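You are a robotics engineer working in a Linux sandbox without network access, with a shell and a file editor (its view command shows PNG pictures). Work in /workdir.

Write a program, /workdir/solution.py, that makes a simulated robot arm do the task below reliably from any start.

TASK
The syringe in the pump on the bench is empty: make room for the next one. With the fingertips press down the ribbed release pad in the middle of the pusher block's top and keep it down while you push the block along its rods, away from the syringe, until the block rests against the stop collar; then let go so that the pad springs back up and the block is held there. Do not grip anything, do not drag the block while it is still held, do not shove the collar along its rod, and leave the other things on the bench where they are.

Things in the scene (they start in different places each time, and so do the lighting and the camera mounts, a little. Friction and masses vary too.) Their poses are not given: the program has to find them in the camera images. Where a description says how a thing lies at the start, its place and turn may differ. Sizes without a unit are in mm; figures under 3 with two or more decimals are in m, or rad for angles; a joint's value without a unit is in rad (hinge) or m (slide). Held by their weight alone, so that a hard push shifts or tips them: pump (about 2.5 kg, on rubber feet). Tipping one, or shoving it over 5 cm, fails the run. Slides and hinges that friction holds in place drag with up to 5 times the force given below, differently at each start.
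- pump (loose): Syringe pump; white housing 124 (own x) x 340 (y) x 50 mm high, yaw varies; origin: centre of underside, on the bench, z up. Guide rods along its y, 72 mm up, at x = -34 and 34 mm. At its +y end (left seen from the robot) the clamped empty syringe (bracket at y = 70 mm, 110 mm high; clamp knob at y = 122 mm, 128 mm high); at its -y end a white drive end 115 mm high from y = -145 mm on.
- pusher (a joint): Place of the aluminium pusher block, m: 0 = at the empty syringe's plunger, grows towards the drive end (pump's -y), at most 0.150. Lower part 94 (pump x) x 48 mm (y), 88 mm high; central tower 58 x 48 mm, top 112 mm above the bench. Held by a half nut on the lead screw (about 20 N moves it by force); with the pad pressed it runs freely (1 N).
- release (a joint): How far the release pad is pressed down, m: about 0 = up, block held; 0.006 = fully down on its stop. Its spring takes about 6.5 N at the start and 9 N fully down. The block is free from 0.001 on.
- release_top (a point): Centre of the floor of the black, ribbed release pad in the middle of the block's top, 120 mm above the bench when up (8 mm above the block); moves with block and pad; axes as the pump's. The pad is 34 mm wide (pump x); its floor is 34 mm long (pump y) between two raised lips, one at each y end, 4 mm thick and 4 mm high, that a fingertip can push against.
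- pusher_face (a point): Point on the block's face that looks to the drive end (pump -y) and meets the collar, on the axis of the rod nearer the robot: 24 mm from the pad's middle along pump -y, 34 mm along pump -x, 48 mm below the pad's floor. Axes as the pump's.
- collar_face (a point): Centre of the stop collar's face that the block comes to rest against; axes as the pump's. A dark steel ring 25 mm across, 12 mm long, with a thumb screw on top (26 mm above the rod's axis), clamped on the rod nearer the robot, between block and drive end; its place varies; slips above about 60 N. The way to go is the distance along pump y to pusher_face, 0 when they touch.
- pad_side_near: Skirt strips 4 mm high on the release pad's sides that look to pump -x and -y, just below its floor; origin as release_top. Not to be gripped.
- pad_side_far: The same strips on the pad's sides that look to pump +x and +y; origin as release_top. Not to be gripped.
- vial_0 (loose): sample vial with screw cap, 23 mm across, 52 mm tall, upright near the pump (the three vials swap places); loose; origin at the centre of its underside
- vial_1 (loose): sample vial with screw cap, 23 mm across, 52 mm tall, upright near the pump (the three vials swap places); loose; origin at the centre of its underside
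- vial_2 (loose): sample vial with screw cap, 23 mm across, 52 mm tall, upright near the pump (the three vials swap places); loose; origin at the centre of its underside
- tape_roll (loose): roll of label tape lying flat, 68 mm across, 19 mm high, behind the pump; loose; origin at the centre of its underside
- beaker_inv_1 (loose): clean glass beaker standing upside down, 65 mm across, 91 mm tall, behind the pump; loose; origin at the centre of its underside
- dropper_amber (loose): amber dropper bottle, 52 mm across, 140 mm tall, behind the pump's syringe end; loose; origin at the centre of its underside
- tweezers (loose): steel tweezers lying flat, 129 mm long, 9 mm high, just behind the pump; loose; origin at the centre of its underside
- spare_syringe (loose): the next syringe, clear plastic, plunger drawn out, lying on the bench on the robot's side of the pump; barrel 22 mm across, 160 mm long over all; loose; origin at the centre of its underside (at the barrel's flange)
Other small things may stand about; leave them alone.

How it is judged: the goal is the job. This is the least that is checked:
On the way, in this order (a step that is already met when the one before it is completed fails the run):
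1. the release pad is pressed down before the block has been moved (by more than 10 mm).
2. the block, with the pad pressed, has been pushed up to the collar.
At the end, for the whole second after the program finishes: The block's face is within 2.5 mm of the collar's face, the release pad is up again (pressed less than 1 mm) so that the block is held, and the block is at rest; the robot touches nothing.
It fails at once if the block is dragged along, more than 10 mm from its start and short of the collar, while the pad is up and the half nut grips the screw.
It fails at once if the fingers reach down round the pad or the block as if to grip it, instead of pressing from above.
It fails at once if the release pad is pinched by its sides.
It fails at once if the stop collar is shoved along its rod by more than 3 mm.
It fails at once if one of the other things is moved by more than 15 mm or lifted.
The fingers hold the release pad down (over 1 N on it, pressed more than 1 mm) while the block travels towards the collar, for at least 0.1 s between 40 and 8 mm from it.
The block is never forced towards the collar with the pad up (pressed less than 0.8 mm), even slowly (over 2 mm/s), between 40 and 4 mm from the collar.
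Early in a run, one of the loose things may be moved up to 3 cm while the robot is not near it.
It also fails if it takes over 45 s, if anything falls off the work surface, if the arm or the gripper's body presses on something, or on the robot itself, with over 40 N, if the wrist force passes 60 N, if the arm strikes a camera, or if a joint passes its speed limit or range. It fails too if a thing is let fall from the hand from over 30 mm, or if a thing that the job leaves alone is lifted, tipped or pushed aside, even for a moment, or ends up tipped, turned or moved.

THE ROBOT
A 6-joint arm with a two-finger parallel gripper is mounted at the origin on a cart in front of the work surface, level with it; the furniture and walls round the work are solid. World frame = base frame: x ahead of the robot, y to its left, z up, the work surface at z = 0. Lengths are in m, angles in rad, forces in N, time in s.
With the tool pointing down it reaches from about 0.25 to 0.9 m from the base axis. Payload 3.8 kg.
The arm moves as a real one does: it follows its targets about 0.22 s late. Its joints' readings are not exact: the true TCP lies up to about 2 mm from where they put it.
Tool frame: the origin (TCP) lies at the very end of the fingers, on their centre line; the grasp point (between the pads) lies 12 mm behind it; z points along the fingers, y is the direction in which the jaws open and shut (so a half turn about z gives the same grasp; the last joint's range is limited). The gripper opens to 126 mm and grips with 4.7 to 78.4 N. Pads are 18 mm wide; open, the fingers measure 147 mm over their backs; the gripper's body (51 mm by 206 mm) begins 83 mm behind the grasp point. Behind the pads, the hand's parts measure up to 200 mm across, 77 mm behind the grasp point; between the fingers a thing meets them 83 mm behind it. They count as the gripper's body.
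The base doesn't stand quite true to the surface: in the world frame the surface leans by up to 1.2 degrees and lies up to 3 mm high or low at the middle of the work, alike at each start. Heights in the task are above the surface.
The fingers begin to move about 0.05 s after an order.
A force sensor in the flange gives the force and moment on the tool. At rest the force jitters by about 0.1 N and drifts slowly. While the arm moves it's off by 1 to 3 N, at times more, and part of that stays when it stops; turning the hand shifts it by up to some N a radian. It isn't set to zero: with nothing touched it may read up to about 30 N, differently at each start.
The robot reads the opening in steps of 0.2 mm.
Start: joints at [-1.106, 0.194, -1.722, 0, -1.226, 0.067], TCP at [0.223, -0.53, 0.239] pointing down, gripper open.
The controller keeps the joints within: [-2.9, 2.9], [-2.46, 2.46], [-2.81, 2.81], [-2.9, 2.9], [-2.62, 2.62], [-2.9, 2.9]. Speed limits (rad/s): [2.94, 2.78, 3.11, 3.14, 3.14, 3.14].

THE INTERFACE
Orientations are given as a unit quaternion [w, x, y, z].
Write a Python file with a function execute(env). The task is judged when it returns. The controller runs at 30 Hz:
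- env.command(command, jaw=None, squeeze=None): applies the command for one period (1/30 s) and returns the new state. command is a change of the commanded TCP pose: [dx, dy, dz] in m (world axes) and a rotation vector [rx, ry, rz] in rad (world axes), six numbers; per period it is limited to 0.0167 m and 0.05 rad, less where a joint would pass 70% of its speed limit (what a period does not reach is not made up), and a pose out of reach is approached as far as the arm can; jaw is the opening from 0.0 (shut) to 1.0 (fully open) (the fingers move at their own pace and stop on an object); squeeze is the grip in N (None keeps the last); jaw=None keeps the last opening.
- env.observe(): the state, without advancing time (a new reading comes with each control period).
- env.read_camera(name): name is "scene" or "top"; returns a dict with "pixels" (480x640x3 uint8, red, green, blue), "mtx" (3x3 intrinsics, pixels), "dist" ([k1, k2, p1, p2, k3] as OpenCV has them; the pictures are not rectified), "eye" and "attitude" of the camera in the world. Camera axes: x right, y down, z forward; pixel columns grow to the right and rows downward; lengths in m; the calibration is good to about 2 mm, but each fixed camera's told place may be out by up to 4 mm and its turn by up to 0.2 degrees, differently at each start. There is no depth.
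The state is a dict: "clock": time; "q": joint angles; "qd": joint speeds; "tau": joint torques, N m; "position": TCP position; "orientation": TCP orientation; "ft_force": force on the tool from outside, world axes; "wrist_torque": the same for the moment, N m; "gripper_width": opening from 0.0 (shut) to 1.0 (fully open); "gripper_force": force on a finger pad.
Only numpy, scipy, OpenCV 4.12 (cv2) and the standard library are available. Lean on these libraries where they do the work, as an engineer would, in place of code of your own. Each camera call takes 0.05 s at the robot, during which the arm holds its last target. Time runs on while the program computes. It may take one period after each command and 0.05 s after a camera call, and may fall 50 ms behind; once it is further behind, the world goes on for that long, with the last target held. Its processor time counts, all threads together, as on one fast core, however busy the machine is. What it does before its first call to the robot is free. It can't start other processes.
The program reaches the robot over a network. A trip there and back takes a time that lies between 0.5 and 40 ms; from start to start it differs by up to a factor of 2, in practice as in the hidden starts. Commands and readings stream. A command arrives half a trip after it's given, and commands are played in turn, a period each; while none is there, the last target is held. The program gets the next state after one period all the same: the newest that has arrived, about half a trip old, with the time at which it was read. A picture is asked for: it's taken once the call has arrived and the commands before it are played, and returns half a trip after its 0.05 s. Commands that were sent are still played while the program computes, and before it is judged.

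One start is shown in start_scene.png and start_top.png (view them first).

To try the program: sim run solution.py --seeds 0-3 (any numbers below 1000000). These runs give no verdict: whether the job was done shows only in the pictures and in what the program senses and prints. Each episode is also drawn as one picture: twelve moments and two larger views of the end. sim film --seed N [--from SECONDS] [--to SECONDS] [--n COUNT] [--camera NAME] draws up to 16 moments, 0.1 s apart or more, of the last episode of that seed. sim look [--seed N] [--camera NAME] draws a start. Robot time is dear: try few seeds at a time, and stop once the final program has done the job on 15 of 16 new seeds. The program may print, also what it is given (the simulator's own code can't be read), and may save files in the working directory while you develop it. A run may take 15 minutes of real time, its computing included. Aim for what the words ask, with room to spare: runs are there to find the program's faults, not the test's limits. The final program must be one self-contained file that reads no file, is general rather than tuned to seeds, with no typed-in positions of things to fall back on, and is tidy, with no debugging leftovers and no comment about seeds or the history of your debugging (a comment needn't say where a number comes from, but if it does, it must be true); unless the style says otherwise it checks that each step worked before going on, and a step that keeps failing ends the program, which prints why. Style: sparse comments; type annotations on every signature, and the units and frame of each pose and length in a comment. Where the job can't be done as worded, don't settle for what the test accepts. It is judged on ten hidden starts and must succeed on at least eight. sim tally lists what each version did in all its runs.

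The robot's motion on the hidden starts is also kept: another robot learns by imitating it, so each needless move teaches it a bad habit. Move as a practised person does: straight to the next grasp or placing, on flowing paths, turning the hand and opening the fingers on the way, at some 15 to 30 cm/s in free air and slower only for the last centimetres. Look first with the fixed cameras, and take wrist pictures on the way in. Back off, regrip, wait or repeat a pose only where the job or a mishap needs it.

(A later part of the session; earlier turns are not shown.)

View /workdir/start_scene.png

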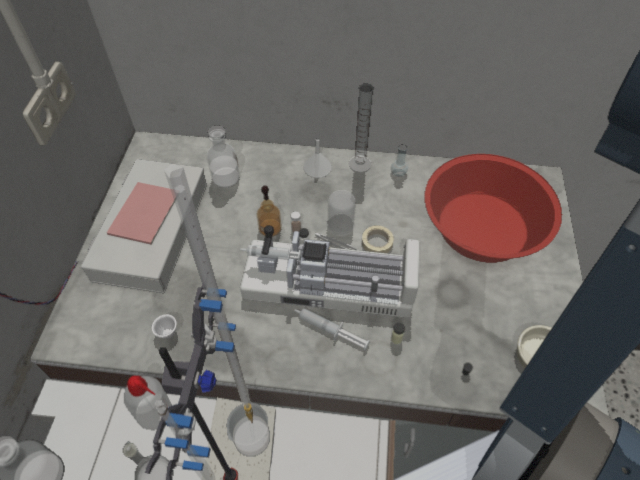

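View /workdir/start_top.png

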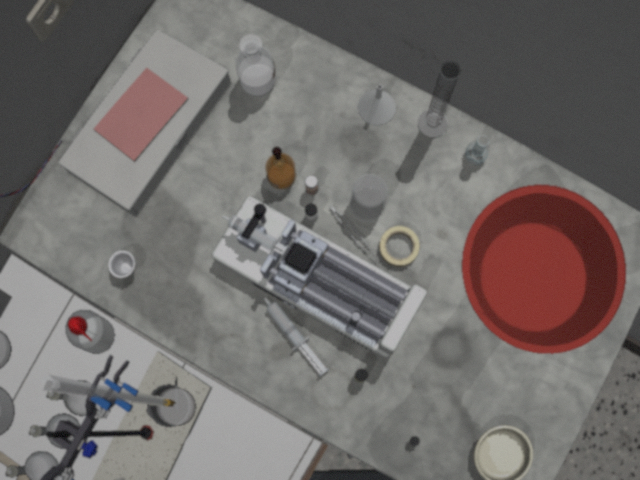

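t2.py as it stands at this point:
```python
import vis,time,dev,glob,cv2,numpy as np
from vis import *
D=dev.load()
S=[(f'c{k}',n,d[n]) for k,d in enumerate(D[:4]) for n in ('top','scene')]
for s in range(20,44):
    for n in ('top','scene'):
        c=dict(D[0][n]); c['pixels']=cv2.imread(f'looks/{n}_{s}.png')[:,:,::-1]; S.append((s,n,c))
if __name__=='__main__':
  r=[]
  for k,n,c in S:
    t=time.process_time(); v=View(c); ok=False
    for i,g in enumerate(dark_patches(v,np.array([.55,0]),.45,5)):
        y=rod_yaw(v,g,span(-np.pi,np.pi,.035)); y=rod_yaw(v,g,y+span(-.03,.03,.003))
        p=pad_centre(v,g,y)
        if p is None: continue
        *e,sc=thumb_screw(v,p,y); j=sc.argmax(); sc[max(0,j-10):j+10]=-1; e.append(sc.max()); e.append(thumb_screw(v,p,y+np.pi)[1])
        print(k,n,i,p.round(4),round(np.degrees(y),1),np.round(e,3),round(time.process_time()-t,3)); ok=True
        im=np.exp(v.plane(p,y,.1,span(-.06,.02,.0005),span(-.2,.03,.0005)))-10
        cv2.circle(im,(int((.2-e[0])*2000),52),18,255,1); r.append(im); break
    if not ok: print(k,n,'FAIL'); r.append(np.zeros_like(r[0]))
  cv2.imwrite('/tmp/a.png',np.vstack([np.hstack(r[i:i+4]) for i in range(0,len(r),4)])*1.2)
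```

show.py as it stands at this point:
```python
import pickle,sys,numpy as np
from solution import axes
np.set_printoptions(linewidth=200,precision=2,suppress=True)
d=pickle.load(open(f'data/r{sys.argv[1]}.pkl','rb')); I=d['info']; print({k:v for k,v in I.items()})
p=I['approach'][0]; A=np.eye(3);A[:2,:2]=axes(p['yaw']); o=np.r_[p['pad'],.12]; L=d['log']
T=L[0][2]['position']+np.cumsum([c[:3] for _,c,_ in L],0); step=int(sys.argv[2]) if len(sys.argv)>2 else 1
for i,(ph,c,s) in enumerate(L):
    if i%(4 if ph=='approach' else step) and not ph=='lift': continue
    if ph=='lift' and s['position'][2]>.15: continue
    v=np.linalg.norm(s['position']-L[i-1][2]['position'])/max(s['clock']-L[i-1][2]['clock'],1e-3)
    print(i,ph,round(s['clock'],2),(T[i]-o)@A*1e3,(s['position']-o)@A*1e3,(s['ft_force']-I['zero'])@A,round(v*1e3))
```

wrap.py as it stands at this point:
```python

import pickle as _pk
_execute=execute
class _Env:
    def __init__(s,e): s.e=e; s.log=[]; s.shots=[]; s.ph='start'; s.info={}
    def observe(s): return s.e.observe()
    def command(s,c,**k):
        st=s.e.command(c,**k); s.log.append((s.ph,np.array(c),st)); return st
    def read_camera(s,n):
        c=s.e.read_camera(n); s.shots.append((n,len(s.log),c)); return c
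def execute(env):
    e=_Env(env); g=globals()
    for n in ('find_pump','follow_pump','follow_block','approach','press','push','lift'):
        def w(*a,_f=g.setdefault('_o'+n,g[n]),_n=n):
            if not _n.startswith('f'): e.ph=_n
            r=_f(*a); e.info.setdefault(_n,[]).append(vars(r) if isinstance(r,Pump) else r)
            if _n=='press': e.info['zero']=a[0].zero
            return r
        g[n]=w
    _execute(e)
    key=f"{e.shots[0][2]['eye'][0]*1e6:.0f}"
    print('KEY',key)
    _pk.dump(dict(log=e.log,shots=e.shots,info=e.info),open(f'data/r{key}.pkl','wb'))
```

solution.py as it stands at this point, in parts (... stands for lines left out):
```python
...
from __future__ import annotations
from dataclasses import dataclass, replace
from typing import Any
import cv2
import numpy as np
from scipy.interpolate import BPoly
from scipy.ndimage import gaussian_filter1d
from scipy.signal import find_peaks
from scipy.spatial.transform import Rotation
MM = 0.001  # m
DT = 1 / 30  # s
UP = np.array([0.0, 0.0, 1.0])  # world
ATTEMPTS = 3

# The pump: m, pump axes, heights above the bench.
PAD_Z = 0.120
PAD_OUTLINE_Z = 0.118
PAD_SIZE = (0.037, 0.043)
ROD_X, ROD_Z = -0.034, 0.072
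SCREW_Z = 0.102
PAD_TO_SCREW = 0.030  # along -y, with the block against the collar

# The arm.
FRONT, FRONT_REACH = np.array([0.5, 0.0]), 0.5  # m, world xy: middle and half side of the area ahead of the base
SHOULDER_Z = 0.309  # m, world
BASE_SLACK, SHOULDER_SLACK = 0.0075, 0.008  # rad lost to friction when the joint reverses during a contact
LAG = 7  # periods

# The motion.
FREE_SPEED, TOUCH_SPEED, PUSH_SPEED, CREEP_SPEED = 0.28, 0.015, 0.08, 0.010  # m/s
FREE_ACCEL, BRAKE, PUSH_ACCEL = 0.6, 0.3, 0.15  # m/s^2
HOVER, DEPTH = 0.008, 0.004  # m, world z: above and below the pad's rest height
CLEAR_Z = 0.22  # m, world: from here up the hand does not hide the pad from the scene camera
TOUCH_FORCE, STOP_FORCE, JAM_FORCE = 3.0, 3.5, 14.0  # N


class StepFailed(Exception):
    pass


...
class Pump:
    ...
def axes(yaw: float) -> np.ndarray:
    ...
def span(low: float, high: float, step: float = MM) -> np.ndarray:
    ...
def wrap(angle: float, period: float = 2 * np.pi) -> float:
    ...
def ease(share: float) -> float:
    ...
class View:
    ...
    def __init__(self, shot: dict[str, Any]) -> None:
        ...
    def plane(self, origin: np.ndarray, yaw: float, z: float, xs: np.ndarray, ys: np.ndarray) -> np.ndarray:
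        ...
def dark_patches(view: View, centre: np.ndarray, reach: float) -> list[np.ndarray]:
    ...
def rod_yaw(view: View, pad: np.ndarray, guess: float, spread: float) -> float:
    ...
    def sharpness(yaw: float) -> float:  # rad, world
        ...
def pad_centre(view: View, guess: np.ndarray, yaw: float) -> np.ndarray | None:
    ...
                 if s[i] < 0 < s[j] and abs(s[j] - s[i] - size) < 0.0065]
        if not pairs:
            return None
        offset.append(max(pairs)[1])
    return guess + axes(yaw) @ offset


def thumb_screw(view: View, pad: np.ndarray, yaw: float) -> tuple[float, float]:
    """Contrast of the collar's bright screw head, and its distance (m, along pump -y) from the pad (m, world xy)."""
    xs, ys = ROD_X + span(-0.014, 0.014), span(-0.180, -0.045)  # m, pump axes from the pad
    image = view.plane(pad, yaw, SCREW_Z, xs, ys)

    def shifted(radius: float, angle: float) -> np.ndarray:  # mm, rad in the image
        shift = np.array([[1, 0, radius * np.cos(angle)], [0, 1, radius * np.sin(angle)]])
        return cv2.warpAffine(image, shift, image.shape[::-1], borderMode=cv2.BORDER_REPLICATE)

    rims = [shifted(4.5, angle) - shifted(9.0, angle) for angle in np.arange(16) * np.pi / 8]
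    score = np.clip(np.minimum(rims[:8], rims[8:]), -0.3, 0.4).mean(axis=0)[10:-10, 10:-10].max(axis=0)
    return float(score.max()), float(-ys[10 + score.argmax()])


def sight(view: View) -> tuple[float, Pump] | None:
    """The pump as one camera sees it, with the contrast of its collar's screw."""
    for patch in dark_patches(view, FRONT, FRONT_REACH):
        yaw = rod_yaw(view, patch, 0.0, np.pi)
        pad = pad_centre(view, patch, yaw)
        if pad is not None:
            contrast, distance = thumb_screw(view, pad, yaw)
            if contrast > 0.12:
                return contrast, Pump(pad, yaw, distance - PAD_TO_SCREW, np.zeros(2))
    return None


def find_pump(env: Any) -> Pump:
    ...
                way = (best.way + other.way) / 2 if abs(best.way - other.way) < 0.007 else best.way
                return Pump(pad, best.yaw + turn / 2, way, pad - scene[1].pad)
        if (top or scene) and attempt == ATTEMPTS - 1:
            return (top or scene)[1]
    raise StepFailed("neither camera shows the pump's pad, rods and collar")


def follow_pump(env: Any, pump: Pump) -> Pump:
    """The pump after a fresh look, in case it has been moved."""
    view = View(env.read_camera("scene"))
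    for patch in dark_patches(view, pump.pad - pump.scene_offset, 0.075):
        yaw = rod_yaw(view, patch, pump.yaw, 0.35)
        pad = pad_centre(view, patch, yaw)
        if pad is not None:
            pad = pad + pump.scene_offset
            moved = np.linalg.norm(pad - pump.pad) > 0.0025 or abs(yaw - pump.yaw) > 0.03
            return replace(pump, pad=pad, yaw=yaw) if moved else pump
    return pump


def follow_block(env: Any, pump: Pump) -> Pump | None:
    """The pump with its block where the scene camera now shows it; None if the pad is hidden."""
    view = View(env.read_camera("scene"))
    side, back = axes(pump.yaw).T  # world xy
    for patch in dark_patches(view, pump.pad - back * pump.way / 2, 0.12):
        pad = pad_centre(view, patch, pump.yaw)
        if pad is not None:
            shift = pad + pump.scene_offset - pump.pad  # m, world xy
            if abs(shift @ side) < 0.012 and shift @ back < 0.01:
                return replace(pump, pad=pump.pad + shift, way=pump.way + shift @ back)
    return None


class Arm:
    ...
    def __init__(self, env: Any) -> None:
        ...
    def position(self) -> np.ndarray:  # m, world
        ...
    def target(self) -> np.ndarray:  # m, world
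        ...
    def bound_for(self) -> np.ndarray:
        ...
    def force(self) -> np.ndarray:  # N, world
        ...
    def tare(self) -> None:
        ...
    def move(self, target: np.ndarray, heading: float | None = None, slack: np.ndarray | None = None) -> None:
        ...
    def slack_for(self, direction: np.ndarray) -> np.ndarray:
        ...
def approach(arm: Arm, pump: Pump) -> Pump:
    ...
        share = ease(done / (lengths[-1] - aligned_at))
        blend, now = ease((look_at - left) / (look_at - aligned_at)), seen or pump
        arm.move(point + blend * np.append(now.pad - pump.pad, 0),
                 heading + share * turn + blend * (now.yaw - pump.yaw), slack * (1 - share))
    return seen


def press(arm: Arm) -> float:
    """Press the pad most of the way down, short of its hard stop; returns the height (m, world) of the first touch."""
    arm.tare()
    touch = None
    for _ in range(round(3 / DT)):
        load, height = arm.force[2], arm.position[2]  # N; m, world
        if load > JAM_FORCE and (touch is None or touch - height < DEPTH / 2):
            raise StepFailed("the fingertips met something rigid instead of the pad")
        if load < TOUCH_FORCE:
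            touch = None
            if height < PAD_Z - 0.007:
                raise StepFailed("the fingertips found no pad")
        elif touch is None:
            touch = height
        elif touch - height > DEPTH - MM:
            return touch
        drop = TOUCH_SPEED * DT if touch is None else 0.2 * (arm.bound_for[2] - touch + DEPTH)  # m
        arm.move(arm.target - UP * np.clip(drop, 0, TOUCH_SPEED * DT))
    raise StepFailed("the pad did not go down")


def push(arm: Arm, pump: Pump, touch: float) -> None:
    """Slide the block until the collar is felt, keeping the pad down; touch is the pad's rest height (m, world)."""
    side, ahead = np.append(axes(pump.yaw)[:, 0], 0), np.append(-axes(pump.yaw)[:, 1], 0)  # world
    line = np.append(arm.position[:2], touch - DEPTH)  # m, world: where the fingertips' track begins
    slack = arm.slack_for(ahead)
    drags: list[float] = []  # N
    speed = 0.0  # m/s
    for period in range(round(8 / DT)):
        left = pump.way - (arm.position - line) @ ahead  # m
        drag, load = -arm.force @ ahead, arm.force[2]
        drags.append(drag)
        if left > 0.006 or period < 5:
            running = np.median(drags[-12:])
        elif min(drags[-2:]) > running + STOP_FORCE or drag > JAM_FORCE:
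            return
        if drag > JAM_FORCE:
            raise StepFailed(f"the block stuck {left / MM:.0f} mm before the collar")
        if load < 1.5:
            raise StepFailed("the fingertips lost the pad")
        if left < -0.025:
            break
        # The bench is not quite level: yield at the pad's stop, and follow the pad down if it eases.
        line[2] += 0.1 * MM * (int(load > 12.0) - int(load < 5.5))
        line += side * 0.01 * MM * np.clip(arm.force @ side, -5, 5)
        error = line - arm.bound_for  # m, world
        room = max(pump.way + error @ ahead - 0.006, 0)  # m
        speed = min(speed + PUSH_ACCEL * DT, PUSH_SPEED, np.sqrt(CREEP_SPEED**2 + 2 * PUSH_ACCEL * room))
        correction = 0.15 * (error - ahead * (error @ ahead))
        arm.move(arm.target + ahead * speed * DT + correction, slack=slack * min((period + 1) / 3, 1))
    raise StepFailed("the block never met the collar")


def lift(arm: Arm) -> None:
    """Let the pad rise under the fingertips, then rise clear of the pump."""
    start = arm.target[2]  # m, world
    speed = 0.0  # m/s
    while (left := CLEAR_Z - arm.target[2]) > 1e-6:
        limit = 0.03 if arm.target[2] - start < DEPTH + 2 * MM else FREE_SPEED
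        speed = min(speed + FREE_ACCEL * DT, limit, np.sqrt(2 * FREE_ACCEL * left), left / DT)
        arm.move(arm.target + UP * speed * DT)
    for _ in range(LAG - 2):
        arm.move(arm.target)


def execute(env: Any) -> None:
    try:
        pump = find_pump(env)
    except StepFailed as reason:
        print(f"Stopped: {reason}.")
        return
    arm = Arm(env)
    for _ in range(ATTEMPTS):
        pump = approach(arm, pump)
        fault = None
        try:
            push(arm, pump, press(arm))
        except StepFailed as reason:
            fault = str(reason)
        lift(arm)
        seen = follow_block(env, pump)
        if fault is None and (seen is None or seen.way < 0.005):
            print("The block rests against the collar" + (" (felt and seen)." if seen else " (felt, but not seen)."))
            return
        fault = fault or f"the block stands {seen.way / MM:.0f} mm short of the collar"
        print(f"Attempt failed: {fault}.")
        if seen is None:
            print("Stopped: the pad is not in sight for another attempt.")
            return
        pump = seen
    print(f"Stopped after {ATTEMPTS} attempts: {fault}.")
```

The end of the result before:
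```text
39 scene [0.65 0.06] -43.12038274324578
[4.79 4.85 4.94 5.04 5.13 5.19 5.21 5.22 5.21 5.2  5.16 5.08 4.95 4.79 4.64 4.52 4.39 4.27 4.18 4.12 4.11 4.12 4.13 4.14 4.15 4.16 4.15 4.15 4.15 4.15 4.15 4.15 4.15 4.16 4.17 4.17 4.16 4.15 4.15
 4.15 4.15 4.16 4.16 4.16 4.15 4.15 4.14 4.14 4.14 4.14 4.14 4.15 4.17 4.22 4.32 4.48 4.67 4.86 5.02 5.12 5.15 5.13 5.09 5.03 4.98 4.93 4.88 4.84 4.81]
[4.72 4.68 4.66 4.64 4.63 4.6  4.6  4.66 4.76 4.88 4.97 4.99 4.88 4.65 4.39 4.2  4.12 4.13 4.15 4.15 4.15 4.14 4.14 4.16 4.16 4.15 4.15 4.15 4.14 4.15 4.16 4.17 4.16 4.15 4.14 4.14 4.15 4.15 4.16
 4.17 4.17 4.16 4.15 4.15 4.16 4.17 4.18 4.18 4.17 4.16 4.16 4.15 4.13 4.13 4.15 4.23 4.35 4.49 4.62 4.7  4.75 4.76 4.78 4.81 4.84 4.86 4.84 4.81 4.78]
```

```bash
cd /workdir; python3 - <<'E'
s=open('solution.py').read()
a=s.index("def press("); 
s=s[:a]+'''def press(arm: Arm) -> float:
    """Press the pad most of the way down, short of its hard stop; returns its rest height (m, world)."""
    arm.tare()
    touch = None  # m, world z
    for _ in range(round(3 / DT)):
        load, height = arm.force[2], arm.position[2]  # N; m, world
        if load < TOUCH_FORCE:
            touch = None
            if height > PAD_Z + HOVER:
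                arm.tare()
            if height < PAD_Z - 0.007:
                raise StepFailed("the fingertips found no pad")
        elif touch is None:
            touch = height
        elif load > JAM_FORCE:
            raise StepFailed("the fingertips met something rigid instead of the pad")
        elif touch - height > DEPTH / 2:
            return touch
        drop = TOUCH_SPEED * DT if touch is None else 0.3 * (arm.bound_for[2] - touch + DEPTH)  # m
        arm.move(arm.target - UP * np.clip(drop, 0, TOUCH_SPEED * DT))
    raise StepFailed("the pad did not go down")


def push(arm: Arm, pump: Pump, touch: float) -> None:
    """Slide the block until the collar is felt, keeping the pad down; touch is the pad's rest height (m, world)."""
    side, ahead = np.append(axes(pump.yaw)[:, 0], 0), np.append(-axes(pump.yaw)[:, 1], 0)  # world
    track = np.append(arm.position[:2], touch - DEPTH)  # m, world: where the fingertips' straight track begins
    slack = arm.slack_for(ahead)
    drags: list[float] = []  # N
    loads: list[float] = []  # N
    speed = running_drag = 0.0  # m/s, N
    for period in range(round(10 / DT)):
        left = pump.way - (arm.position - track) @ ahead  # m
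        drags.append(-arm.force @ ahead)
        loads.append(arm.force[2])
        if max(loads[-3:]) < 2.0:
            raise StepFailed("the fingertips lost the pad")
        if drags[-1] > JAM_FORCE:
            if left > CREEP:
                raise StepFailed(f"the block stuck {left / MM:.0f} mm before the collar")
            return
        if left > CREEP or period < 2 * LAG:
            running_drag = np.median(drags[-12:])
        elif min(drags[-3:]) > running_drag + STOP_FORCE:
            return
        if pump.way - left > STROKE:
            break
        # The bench is not quite level: yield at the pad's stop, and follow the pad down if it eases.
        rise = 0.1 * MM * (int(loads[-1] > 12.0) - int(loads[-1] < 5.5))  # m
        track[2] = np.clip(track[2] + rise, touch - 2 * DEPTH, touch - DEPTH + 1.5 * MM)
        track += side * 0.01 * MM * np.clip(arm.force @ side, -5, 5)
        error = track - arm.bound_for  # m, world
        room = max(pump.way + error @ ahead - CREEP, 0)  # m
        speed = min(speed + PUSH_ACCEL * DT, PUSH_SPEED, np.sqrt(CREEP_SPEED**2 + 2 * PUSH_ACCEL * room))
        correction = 0.15 * (error - ahead * (error @ ahead))  # m, world
        arm.move(arm.target + ahead * speed * DT + correction, slack=slack * min((period + 1) / 3, 1))
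    raise StepFailed("the block never met the collar")


def lift(arm: Arm) -> float:
    """Let the pad rise, then rise clear of the pump; returns how high (m, world) the pad followed the fingertips."""
    start, followed = arm.target[2], arm.position[2]  # m, world
    speed = 0.0  # m/s
    while (left := CLEAR_Z - arm.target[2]) > 1e-6:
        limit = RELEASE_SPEED if arm.target[2] - start < DEPTH + 2 * MM else FREE_SPEED
        speed = min(speed + FREE_ACCEL * DT, limit, np.sqrt(2 * FREE_ACCEL * left), left / DT)
        arm.move(arm.target + UP * speed * DT)
        if arm.force[2] > TOUCH_FORCE:
            followed = arm.position[2]
    for _ in range(LAG - 2):
        arm.move(arm.target)
    return followed


def slide_block(arm: Arm, pump: Pump) -> None:
    """Press, push and let go; the hand always ends clear of the pump."""
    try:
        touch = press(arm)
        push(arm, pump, touch)
    except StepFailed:
        lift(arm)
        raise
    if lift(arm) < touch - DEPTH / 2:
        raise StepFailed("the pad did not spring back up")


def run(env: Any) -> str:
    pump = find_pump(env)
    arm = Arm(env)
    for _ in range(ATTEMPTS):
        pump = approach(arm, pump)
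        fault = None
        try:
            slide_block(arm, pump)
        except StepFailed as reason:
            fault = str(reason)
        seen = follow_block(env, pump)
        if fault is None and seen is None:
            return "the block was felt to meet the collar, but the camera could not confirm it"
        if fault is None and seen.way < CREEP:
            return "the block is held against the collar"
        fault = fault or f"the block stands {seen.way / MM:.0f} mm short of the collar"
        print(f"Attempt failed: {fault}.")
        pump = seen or find_pump(env)
    raise StepFailed(f"{fault}, after {ATTEMPTS} attempts")


def execute(env: Any) -> None:
    try:
        print(f"Done: {run(env)}.")
    except StepFailed as reason:
        print(f"Stopped: {reason}.")
'''
s=s.replace('''FREE_SPEED, TOUCH_SPEED, PUSH_SPEED, CREEP_SPEED = 0.28, 0.015, 0.08, 0.010  # m/s
''','''FREE_SPEED, TOUCH_SPEED, PUSH_SPEED, CREEP_SPEED, RELEASE_SPEED = 0.28, 0.015, 0.08, 0.010, 0.03  # m/s
''')
s=s.replace('''CLEAR_Z = 0.22''','''CREEP = 0.005  # m, along pump y: allowance for error in the collar's seen place
CLEAR_Z = 0.22''')
s=s.replace("3.0, 3.5, 14.0","3.0, 3.0, 14.0")
s=s.replace('''with the block against the collar
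''','''with the block against the collar
STROKE = 0.150
''')
a=s.index("def sight("); b=s.index("def follow_pump(")
s=s[:a]+'''def sight(view: View) -> Pump | None:
    """The pump as one camera sees it."""
    for patch in dark_patches(view, FRONT, FRONT_REACH):
        yaw = rod_yaw(view, patch, 0.0, np.pi)
        pad = pad_centre(view, patch, yaw)
        distance = None if pad is None else thumb_screw(view, pad, yaw)
        if distance is not None:
            return Pump(pad, yaw, distance - PAD_TO_SCREW, np.zeros(2))
    return None


def find_pump(env: Any) -> Pump:
    """Average the two fixed cameras, whose mounting errors are independent; failing that, use one."""
    for _ in range(ATTEMPTS):
        top, scene = (sight(View(env.read_camera(name))) for name in ("top", "scene"))
        if top and scene and np.linalg.norm(top.pad - scene.pad) < 0.02 and abs(wrap(top.yaw - scene.yaw)) < 0.05:
            pad = (top.pad + scene.pad) / 2
            way = min((top.way + scene.way) / 2, min(top.way, scene.way) + CREEP / 2)
            return Pump(pad, top.yaw + wrap(scene.yaw - top.yaw) / 2, way, pad - scene.pad)
    if top or scene:
        return top or scene
    raise StepFailed("neither camera shows the pump's pad, rods and collar")


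'''+s[b:]
s=s.replace('''-> tuple[float, float]:
    """Contrast of the collar's bright screw head, and its distance (m, along pump -y) from the pad (m, world xy)."""''','''-> float | None:
    """Distance (m, along pump -y) from the pad (m, world xy; yaw in rad) to the collar's bright screw head, if seen."""''')
s=s.replace("    return float(score.max()), float(-ys[10 + score.argmax()])","    return float(-ys[10 + score.argmax()]) if score.max() > 0.12 else None")
open('solution.py','w').write(s)
E
cat > t7.py <<'E'
from t2 import S
import solution as so, numpy as np
for k,n,c in S:
    v=so.View(c)
    if so.sight(v) is None:
        for g in so.dark_patches(v,so.FRONT,.5):
            y=so.rod_yaw(v,g,0,np.pi); print(k,n,g,np.degrees(y),so.pad_centre(v,g,y))
E
python3 t7.py
cat > summ.py <<'E'
import pickle,sys,numpy as np,cv2,re
import solution as so
np.set_printoptions(linewidth=200,precision=1,suppress=True)
txt=open(sys.argv[1]).read(); ims=[]
for seed,key in re.findall(r'seed (\d+): .*?KEY (\d+)',txt,re.S):
    d=pickle.load(open(f'data/r{key}.pkl','rb')); I=d['info']; L=d['log']; p=I['approach'][0]; p0=I['find_pump'][0]
    A=np.eye(3);A[:2,:2]=so.axes(p['yaw']); o=np.r_[p['pad'],I['press'][0]]
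    P=np.array([(s['position']-o)@A*1e3 for _,_,s in L]); F=np.array([(s['ft_force']-I['zero'])@A for _,_,s in L]); ph=np.array([l[0] for l in L])
    m=(ph=='push')&(P[:,1]<-1.5); l=(ph=='lift'); lp=l&(P[:,2]<-.3); e=np.nonzero(m)[0][-1]
    fb=I['follow_block'][-1]
    print(seed,key,f"pad {p['pad']*1e3} yaw {np.degrees(p['yaw']):.0f} camdiff {2*p0['scene_offset']@A[:2,:2]*1e3} moved {np.linalg.norm(p['pad']-p0['pad'])*1e3:.1f} touch {I['press'][0]*1e3-120:.1f} depth {-P[m,2].max():.1f}..{-P[m,2].min():.1f} Fz {F[m,2].min():.1f}..{F[m,2].max():.1f} Fx {abs(F[m,0]).max():.1f} drag {np.median(F[m,1]):.1f} stop {F[e,1]:.1f} way {p['way']*1e3:.1f} went {-P[e,1]:.1f} liftFy {F[lp,1].min():.1f}..{F[l,1].max():.1f} liftFz {F[l,2].min():.1f} back {(P[lp,1]-np.minimum.accumulate(P[lp,1])).max():.2f} foll {(I['lift'][0]-I['press'][0])*1e3:.1f} gap {fb and round(fb['way']*1e3,1)} n {len(I['approach'])} shots {len(d['shots'])}")
    sc=[c['pixels'][120:380,170:480,::-1] for n,k,c in d['shots'] if n=='scene']
    dif=lambda a,b: np.clip(128+1.5*(a.astype(int)-b),0,255).astype(np.uint8)
    ims.append(np.hstack([sc[0],sc[-2],sc[-1],dif(sc[-2],sc[0]),dif(sc[-1],sc[-2])]))
for i in range(0,len(ims),6): cv2.imwrite(f'/tmp/s{i//6}.png',np.vstack(ims[i:i+6]))
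E
cat solution.py wrap.py > logged.py; sim run logged.py --seeds 20,23,35,39,40,42 | tee /tmp/o | grep -v drawn; python3 summ.py /tmp/o
```

```text
39 scene [0.645 0.061] -43.29227008178502 None
39 scene [0.042 0.055] -124.36579809279684 None
39 scene [0.    0.079] -125.22523478549307 None
39 scene [0.162 0.121] -116.80275519706996 None
seed 20: ran (9.07 s)
  peaks (forces smoothed over 0.04 s; joint_speed as a share of its limit): {'wrist_N': 10.36, 'joint_speed': 0.21}
  printed:
    Done: the block is held against the collar.
    KEY 307249
seed 23: ran (9.57 s)
  peaks (forces smoothed over 0.04 s; joint_speed as a share of its limit): {'wrist_N': 10.16, 'joint_speed': 0.2}
  printed:
    Done: the block is held against the collar.
    KEY 284410
seed 35: ran (9.17 s)
  peaks (forces smoothed over 0.04 s; joint_speed as a share of its limit): {'wrist_N': 11.47, 'joint_speed': 0.24}
  printed:
    Done: the block is held against the collar.
    KEY 295968
seed 39: ran (9.32 s)
  peaks (forces smoothed over 0.04 s; joint_speed as a share of its limit): {'wrist_N': 10.9, 'joint_speed': 0.2}
  printed:
    Done: the block is held against the collar.
    KEY 290212
seed 40: ran (9.46 s)
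  peaks (forces smoothed over 0.04 s; joint_speed as a share of its limit): {'wrist_N': 10.33, 'joint_speed': 0.21}
  printed:
    Done: the block is held against the collar.
    KEY 272811
seed 42: ran (10.08 s)
  peaks (forces smoothed over 0.04 s; joint_speed as a share of its limit): {'wrist_N': 11.34, 'joint_speed': 0.21}
  printed:
    Done: the block is held against the collar.
    KEY 273918
6 run
20 307249 pad [580.9 150.1] yaw -37 camdiff [ 0.5 -1.1] moved 0.0 touch 1.1 depth 3.5..5.0 Fz 6.9..8.3 Fx 3.6 drag 3.0 stop 7.0 way 62.5 went 60.9 liftFy 2.7..7.8 liftFz -6.4 back 0.12 foll -0.3 gap 2.2 n 1 shots 4
23 284410 pad [665.8 121. ] yaw -55 camdiff [ 5.2 -0.2] moved 0.0 touch 2.2 depth 3.6..5.2 Fz 6.3..8.0 Fx 3.0 drag 3.5 stop 7.9 way 102.5 went 99.7 liftFy 2.0..7.5 liftFz -2.2 back 0.16 foll -0.8 gap 1.3 n 1 shots 4
35 295968 pad [480.1 138.7] yaw -17 camdiff [-1.8  6. ] moved 0.0 touch 0.3 depth 3.7..4.7 Fz 6.8..8.4 Fx 3.0 drag 1.9 stop 8.5 way 64.5 went 66.3 liftFy 3.5..8.9 liftFz -4.2 back 0.00 foll 0.1 gap -0.7 n 1 shots 4
39 290212 pad [630.4  59.9] yaw -46 camdiff [-3.  -1.7] moved 0.0 touch 2.5 depth 3.6..5.0 Fz 6.2..8.2 Fx 3.1 drag 2.2 stop 8.8 way 100.5 went 99.2 liftFy 3.2..9.4 liftFz -2.0 back 0.03 foll -0.4 gap 1.3 n 1 shots 4
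40 272811 pad [590.4  99.9] yaw -58 camdiff [  3.4 -13.1] moved 0.0 touch 2.0 depth 3.4..5.0 Fz 6.7..8.7 Fx 3.1 drag 1.3 stop 6.9 way 105.5 went 103.5 liftFy 2.5..7.7 liftFz -2.0 back 0.14 foll -0.4 gap 0.8 n 1 shots 4
42 273918 pad [620.9 179.1] yaw -28 camdiff [0.9 2.4] moved 0.0 touch 1.2 depth 3.6..5.1 Fz 6.6..8.5 Fx 4.7 drag 1.6 stop 8.3 way 126.0 went 124.9 liftFy 2.5..8.3 liftFz -2.5 back 0.00 foll 0.5 gap 1.3 n 1 shots 4
```

View /tmp/s0.png

```bash
cd /workdir; sim film --seed 20 --from 4.0 --to 8.2 --n 12 --camera scene; python3 show.py 307249 1 | awk '$2!="approach"' | sed -n '20,125p'
```

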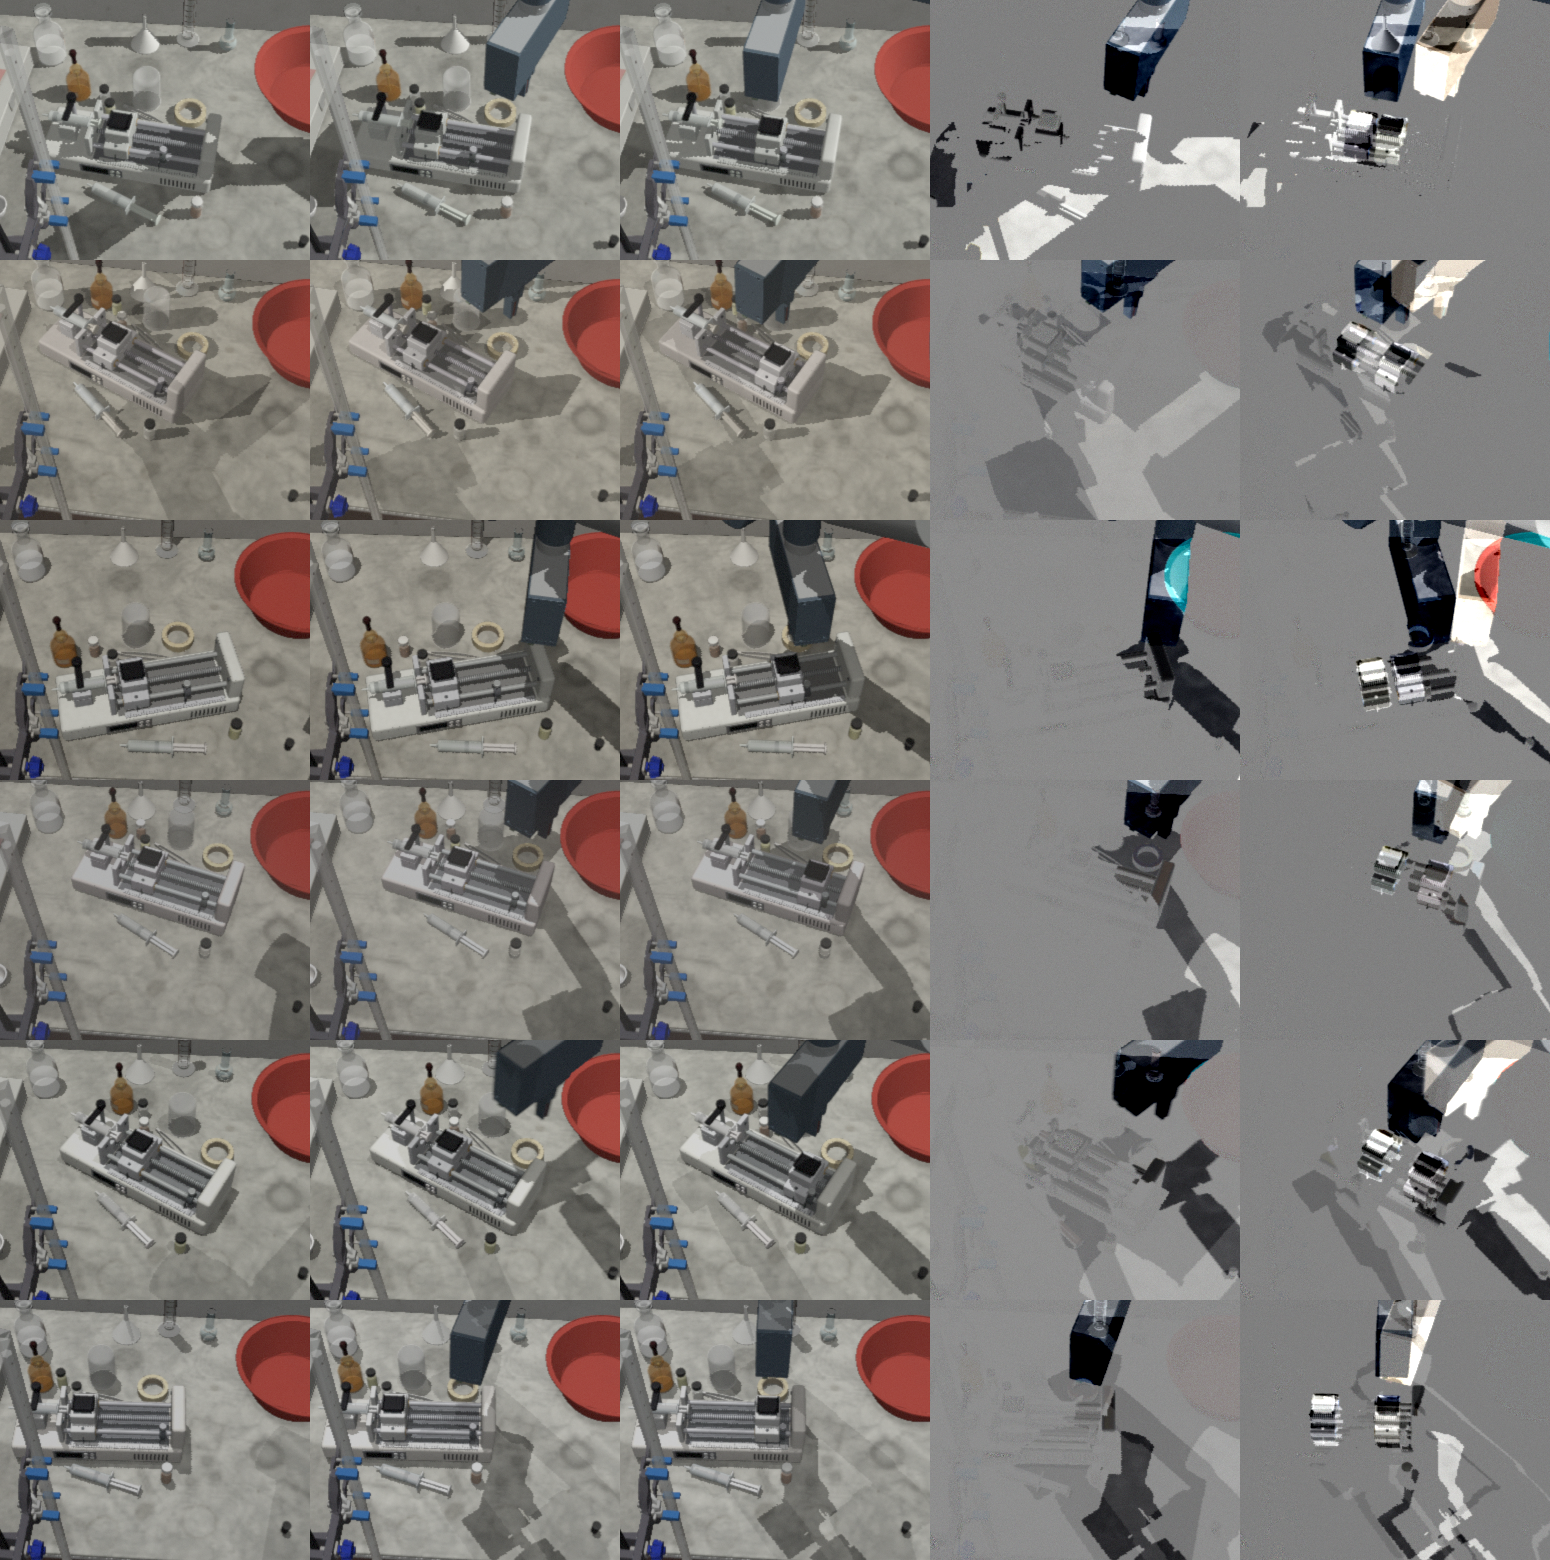

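```text
picture: /workdir/pics/part_0_20.png
126 press 4.49 [-0.  -0.  -1.5] [1.16 0.23 3.96] [-0.3   0.5   0.47] 23
127 press 4.53 [-0. -0. -2.] [1.04 0.08 3.29] [-0.3   0.6   0.41] 21
128 press 4.56 [-0.  -0.  -2.5] [ 0.96 -0.03  2.68] [-0.09  0.48  0.63] 19
129 press 4.59 [-0. -0. -3.] [ 0.91 -0.08  2.1 ] [-0.23  0.37 -0.03] 17
130 press 4.62 [-0.  -0.  -3.5] [ 0.89 -0.11  1.57] [0.35 0.32 0.72] 16
131 press 4.66 [-0. -0. -4.] [ 0.91 -0.09  1.12] [ 0.26 -0.6   3.26] 13
132 press 4.69 [-0.   -0.   -4.15] [ 0.92 -0.07  0.73] [-0.22 -0.94  5.21] 12
133 press 4.72 [-0.   -0.   -4.29] [ 0.93 -0.06  0.37] [-0.18 -1.49  6.18] 11
134 press 4.76 [-0.   -0.   -4.43] [ 0.94 -0.05 -0.02] [-0.53 -1.69  6.49] 12
135 press 4.79 [-0.   -0.   -4.56] [ 0.94 -0.05 -0.42] [-0.28 -1.62  6.58] 12
136 press 4.83 [-0.   -0.   -4.68] [ 0.94 -0.05 -0.84] [-0.17 -1.58  6.8 ] 12
137 press 4.86 [-0.   -0.   -4.79] [ 0.95 -0.05 -1.21] [ 0.03 -1.69  6.74] 11
138 push 4.89 [ 1.46 -0.68 -3.25] [ 0.95 -0.05 -1.54] [-0.01 -1.46  6.81] 10
139 push 4.92 [ 2.93 -1.53 -1.72] [ 0.95 -0.05 -1.82] [-0.13 -1.64  7.45] 8
140 push 4.96 [ 4.39 -2.55 -0.17] [ 0.95 -0.06 -2.06] [-0.22 -1.89  7.04] 7
141 push 4.99 [ 4.39 -3.22 -0.19] [ 0.95 -0.05 -2.2 ] [ 0.04 -1.98  7.17] 4
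142 push 5.03 [ 4.39 -4.05 -0.21] [ 0.95 -0.05 -2.26] [-0.14 -2.27  7.58] 2
143 push 5.06 [ 4.39 -5.05 -0.23] [ 0.95 -0.05 -2.37] [ 0.28 -2.14  7.82] 3
144 push 5.09 [ 4.39 -6.22 -0.26] [ 0.94 -0.07 -2.5 ] [ 0.23 -1.32  7.69] 4
145 push 5.12 [ 4.39 -7.55 -0.27] [ 0.93 -0.09 -2.7 ] [ 0.72 -0.64  8.03] 6
146 push 5.16 [ 4.39 -9.05 -0.27] [ 0.9  -0.12 -2.96] [1.54 0.36 8.08] 8
147 push 5.19 [  4.4  -10.72  -0.23] [ 0.89 -0.18 -3.29] [1.31 1.87 8.22] 10
148 push 5.22 [  4.42 -12.55  -0.16] [ 0.95 -0.45 -3.6 ] [0.7  2.89 8.42] 13
149 push 5.26 [  4.42 -14.55  -0.06] [ 0.97 -1.11 -3.77] [0.18 3.19 8.14] 21
150 push 5.29 [  4.42 -16.72   0.06] [ 0.99 -2.04 -3.84] [0.06 2.88 8.18] 28
151 push 5.33 [  4.41 -19.05   0.16] [ 1.02 -3.16 -3.82] [0.21 2.94 8.01] 34
152 push 5.36 [  4.41 -21.55   0.24] [ 1.05 -4.46 -3.76] [-0.22  2.69  8.27] 39
153 push 5.39 [  4.39 -24.22   0.29] [ 1.08 -5.93 -3.67] [-0.69  2.83  8.02] 44
154 push 5.42 [  4.38 -26.88   0.33] [ 1.11 -7.55 -3.56] [-1.44  3.13  7.35] 49
155 push 5.46 [  4.36 -29.55   0.35] [ 1.14 -9.33 -3.45] [-0.88  3.03  8.29] 53
156 push 5.49 [  4.34 -32.22   0.36] [  1.17 -11.26  -3.34] [-1.36  2.91  7.76] 58
157 push 5.53 [  4.32 -34.88   0.36] [  1.2  -13.33  -3.23] [-1.23  3.31  7.78] 62
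158 push 5.56 [  4.3  -37.55   0.37] [  1.23 -15.55  -3.13] [-0.95  3.29  7.95] 67
159 push 5.59 [  4.27 -40.22   0.38] [  1.26 -17.87  -3.04] [-0.67  3.05  7.59] 70
160 push 5.62 [  4.24 -42.88   0.38] [  1.29 -20.29  -2.96] [-0.81  3.25  8.11] 73
161 push 5.66 [  4.21 -45.4    0.38] [  1.32 -22.78  -2.89] [-0.87  2.78  7.92] 75
162 push 5.69 [  4.17 -47.75   0.38] [  1.35 -25.31  -2.82] [-1.15  2.66  7.94] 76
163 push 5.72 [  4.13 -49.94   0.36] [  1.38 -27.88  -2.76] [-0.81  2.9   7.22] 77
164 push 5.76 [  4.09 -51.96   0.35] [  1.41 -30.47  -2.71] [-0.57  3.02  8.16] 78
165 push 5.79 [  4.04 -53.82   0.32] [  1.44 -33.05  -2.65] [-0.64  2.64  7.6 ] 77
166 push 5.83 [  3.99 -55.51   0.3 ] [  1.48 -35.6   -2.6 ] [-0.15  3.29  6.92] 76
167 push 5.86 [  3.94 -57.04   0.27] [  1.5  -38.08  -2.55] [0.19 3.55 7.38] 75
168 push 5.89 [  3.89 -58.41   0.24] [  1.53 -40.48  -2.51] [0.51 3.37 7.03] 72
169 push 5.92 [  3.84 -59.62   0.2 ] [  1.55 -42.76  -2.47] [1.64 2.44 7.19] 69
170 push 5.96 [  3.79 -60.66   0.17] [  1.57 -44.93  -2.43] [0.93 2.46 7.36] 65
171 push 5.99 [  3.74 -61.52   0.13] [  1.6  -46.95  -2.4 ] [0.87 2.65 7.54] 61
172 push 6.03 [  3.69 -62.2    0.09] [  1.61 -48.83  -2.38] [1.38 2.19 7.04] 56
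173 push 6.06 [  3.64 -62.68   0.05] [  1.63 -50.56  -2.36] [1.71 2.7  6.87] 52
174 push 6.09 [  3.59 -63.01   0.01] [  1.64 -52.13  -2.35] [1.4  2.79 7.52] 47
175 push 6.12 [  3.54 -63.34  -0.03] [  1.65 -53.54  -2.34] [2.09 3.12 6.98] 42
176 push 6.16 [  3.49 -63.68  -0.07] [  1.66 -54.8   -2.34] [2.06 2.83 7.67] 38
177 push 6.19 [  3.44 -64.01  -0.11] [  1.67 -55.88  -2.33] [2.65 3.26 7.42] 32
178 push 6.22 [  3.4  -64.34  -0.15] [  1.68 -56.8   -2.34] [2.74 3.07 8.11] 28
179 push 6.26 [  3.36 -64.68  -0.19] [  1.68 -57.57  -2.34] [2.56 3.21 8.17] 23
180 push 6.29 [  3.32 -65.01  -0.23] [  1.68 -58.23  -2.36] [2.44 2.99 7.99] 20
181 push 6.33 [  3.28 -65.34  -0.26] [  1.68 -58.79  -2.37] [2.75 2.86 8.03] 17
182 push 6.36 [  3.24 -65.68  -0.3 ] [  1.68 -59.27  -2.39] [2.92 2.58 7.91] 15
183 push 6.39 [  3.21 -66.01  -0.33] [  1.68 -59.71  -2.42] [3.17 2.92 7.86] 13
184 push 6.42 [  3.18 -66.34  -0.36] [  1.68 -60.11  -2.45] [3.55 3.27 7.68] 12
185 push 6.46 [  3.15 -66.68  -0.38] [  1.7  -60.38  -2.46] [2.73 5.43 7.52] 8
186 push 6.49 [  3.12 -67.01  -0.41] [  1.8  -60.48  -2.43] [0.96 7.14 7.69] 4
187 push 6.53 [  3.07 -67.34  -0.44] [  1.78 -60.67  -2.41] [0.83 7.7  7.58] 6
188 push 6.56 [  3.03 -67.68  -0.48] [  1.73 -60.92  -2.39] [1.36 6.98 7.41] 8
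189 lift 6.59 [  3.03 -67.68   0.18] [  1.68 -61.19  -2.38] [1.22 6.91 7.15] 8
190 lift 6.62 [  3.03 -67.68   1.18] [  1.62 -61.5   -2.4 ] [0.99 7.42 7.48] 9
191 lift 6.66 [  3.03 -67.68   2.18] [  1.57 -61.82  -2.43] [0.82 7.36 7.4 ] 10
192 lift 6.69 [  3.03 -67.68   3.18] [  1.5  -62.17  -2.44] [0.68 7.37 7.34] 11
193 lift 6.72 [  3.03 -67.68   4.18] [  1.46 -62.47  -2.38] [0.75 6.96 7.12] 9
194 lift 6.76 [  3.03 -67.68   5.18] [  1.46 -62.66  -2.2 ] [0.13 7.84 7.02] 8
195 lift 6.79 [  3.03 -67.68   6.18] [  1.5  -62.73  -1.9 ] [-1.27  7.    7.13] 9
196 lift 6.83 [  3.03 -67.68   7.85] [  1.57 -62.72  -1.5 ] [-3.    6.49  6.63] 12
197 lift 6.86 [  3.03 -67.68  10.18] [  1.64 -62.67  -1.03] [-3.89  4.38  6.49] 14
198 lift 6.89 [  3.03 -67.68  13.18] [  1.71 -62.62  -0.53] [-5.01  2.69  6.01] 15
199 lift 6.92 [  3.03 -67.68  16.85] [  1.67 -62.69   0.1 ] [-3.98  4.17  5.94] 19
200 lift 6.96 [  3.03 -67.68  21.18] [  1.62 -62.8    0.8 ] [-2.34  4.97  5.66] 21
201 lift 6.99 [  3.03 -67.68  26.18] [  1.43 -63.17   1.6 ] [0.79 2.54 2.85] 27
202 lift 7.03 [  3.03 -67.68  31.85] [  0.62 -64.4    2.46] [-0.24 -0.08  0.1 ] 51
203 lift 7.06 [  3.03 -67.68  38.18] [ -0.28 -65.99   3.86] [0.14 0.25 0.47] 69
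204 lift 7.09 [  3.03 -67.68  45.18] [ -0.83 -67.24   5.72] [ 0.52  7.36 -6.37] 69
205 lift 7.12 [  3.03 -67.68  52.85] [ -0.83 -68.04   8.38] [ 0.47  0.68 -2.12] 83
206 lift 7.16 [  3.03 -67.68  61.17] [ -1.4  -69.53  12.1 ] [-0.09 -0.03 -0.97] 122
207 lift 7.19 [  3.03 -67.68  68.8 ] [ -1.33 -70.3   16.85] [ 0.1   0.73 -0.8 ] 144
208 lift 7.22 [  3.03 -67.68  75.73] [ -0.65 -70.3   22.57] [ 0.27  0.89 -1.15] 173
209 lift 7.26 [  3.03 -67.68  81.95] [  0.24 -69.9   29.09] [-0.1   0.26 -0.66] 198
```

```bash
cd /workdir; python3 - <<'E'
s=open('solution.py').read()
a=s.index("def lift("); b=s.index("def slide_block(")
s=s[:a]+'''def lift(arm: Arm) -> float:
    """Let the pad rise, then rise clear of the pump; returns how high (m, world) the pad followed the fingertips."""
    start, followed = arm.target, arm.position[2]  # m, world
    lead = np.append((start + arm.slack[:3] - arm.position)[:2], 0)  # m, world
    risen = speed = 0.0  # m, m/s
    while (left := CLEAR_Z - start[2] - risen) > 1e-6:
        limit = RELEASE_SPEED if risen < PAD_STROKE else FREE_SPEED
        speed = min(speed + FREE_ACCEL * DT, limit, np.sqrt(2 * FREE_ACCEL * left), left / DT)
        risen += speed * DT
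        # The target's lead keeps the block on the collar until the pad is up; after that it would catch the lip.
        arm.move(start + UP * risen - lead * ease((risen - PAD_STROKE) / 0.02))
        if arm.force[2] > TOUCH_FORCE:
            followed = arm.position[2]
    for _ in range(LAG - 2):
        arm.move(arm.target)
    return followed


'''+s[b:]
s=s.replace("STROKE = 0.150","STROKE, PAD_STROKE = 0.150, 0.006")
open('solution.py','w').write(s)
E
cat > t8.py <<'E'
import glob,pickle,numpy as np,solution as so
from solution import *
for f in glob.glob('data/r*.pkl'):
    d=pickle.load(open(f,'rb')); p=d['info']['approach'][0]; out=[]
    for n,k,c in d['shots']:
        v=View(c); g=dark_patches(v,p['pad'],.16)[0]; s=span(-.036,.036,MM/2); im=v.plane(g,p['yaw'],.118,s,s); core=abs(s)<.01; o=[]
        for pr,size in zip((im[:,core].mean(1),im[core].mean(0)),PAD_SIZE):
            r=gaussian_filter1d(pr,1.5,order=1)*np.sign(s); e=find_peaks(r,height=.02)[0]
            o.append(round(1e3*max((r[i]*r[j],s[j]-s[i]) for i in e for j in e if s[i]<0<s[j] and abs(s[j]-s[i]-size)<.009)[1],1))
        out.append(f'{n} {o[0]}x{o[1]}')
    print(round(np.degrees(p['yaw'])),out)
E
python3 t8.py
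```

View /workdir/pics/part_0_20.png

```text
-46 ['top 37.0x41.5', 'scene 42.0x43.5', 'scene 42.0x43.5', 'scene 43.0x44.0']
Traceback (most recent call last):
  File "/workdir/t8.py", line 9, in <module>
    o.append(round(1e3*max((r[i]*r[j],s[j]-s[i]) for i in e for j in e if s[i]<0<s[j] and abs(s[j]-s[i]-size)<.009)[1],1))
                       ~~~^^^^^^^^^^^^^^^^^^^^^^^^^^^^^^^^^^^^^^^^^^^^^^^^^^^^^^^^^^^^^^^^^^^^^^^^^^^^^^^^^^^^^^^^^
ValueError: max() iterable argument is empty
```

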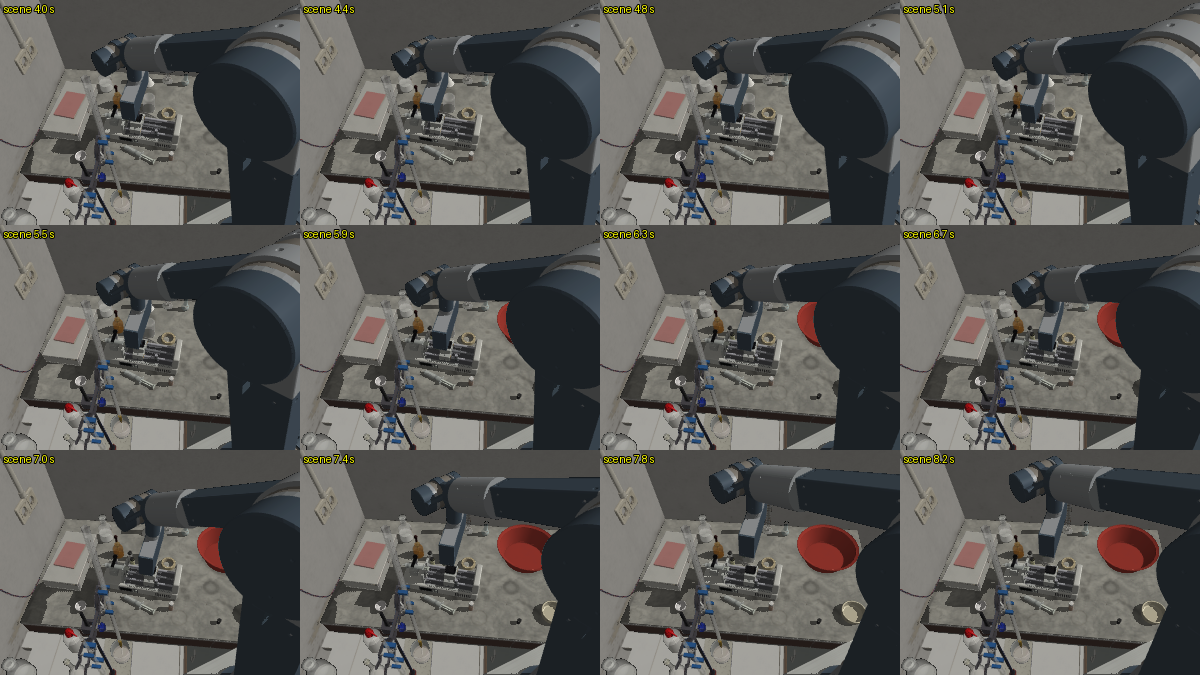

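```bash
cd /workdir; sed -i "s/g=dark_patches(v,p\['pad'\],.16)\[0\];/gs=dark_patches(v,p['pad'],.16); t=p['pad'] if k<150 else d['info']['follow_block'][0]['pad']; gi=int(np.argmin([np.linalg.norm(g-t) for g in gs])); g=gs[gi]; n+=f'#{gi}';/" t8.py; python3 t8.py
```

```text
-46 ['top#0 37.0x41.5', 'scene#0 42.0x43.5', 'scene#0 42.0x43.5', 'scene#0 43.0x44.0']
-17 ['top#0 38.5x49.5', 'scene#0 37.0x41.5', 'scene#0 37.0x41.0', 'scene#1 37.0x41.5']
-28 ['top#0 38.5x48.0', 'scene#0 39.5x41.5', 'scene#0 39.5x41.5', 'scene#0 40.0x40.5']
-37 ['top#0 37.0x42.0', 'scene#0 39.5x43.0', 'scene#0 42.0x43.0', 'scene#0 40.0x43.0']
-55 ['top#0 38.0x42.0', 'scene#0 41.0x45.5', 'scene#0 41.5x45.5', 'scene#0 40.5x44.0']
-58 ['top#0 38.0x42.5', 'scene#0 37.0x44.0', 'scene#0 37.0x44.5', 'scene#0 39.5x42.5']
-17 ['top#0 36.5x41.0', 'scene#0 37.5x41.0', 'scene#0 37.5x41.0', 'scene#0 37.0x41.5']
-60 ['top#0 37.0x41.5', 'scene#0 40.5x46.0', 'scene#0 40.0x46.0', 'scene#0 41.0x44.5']
```

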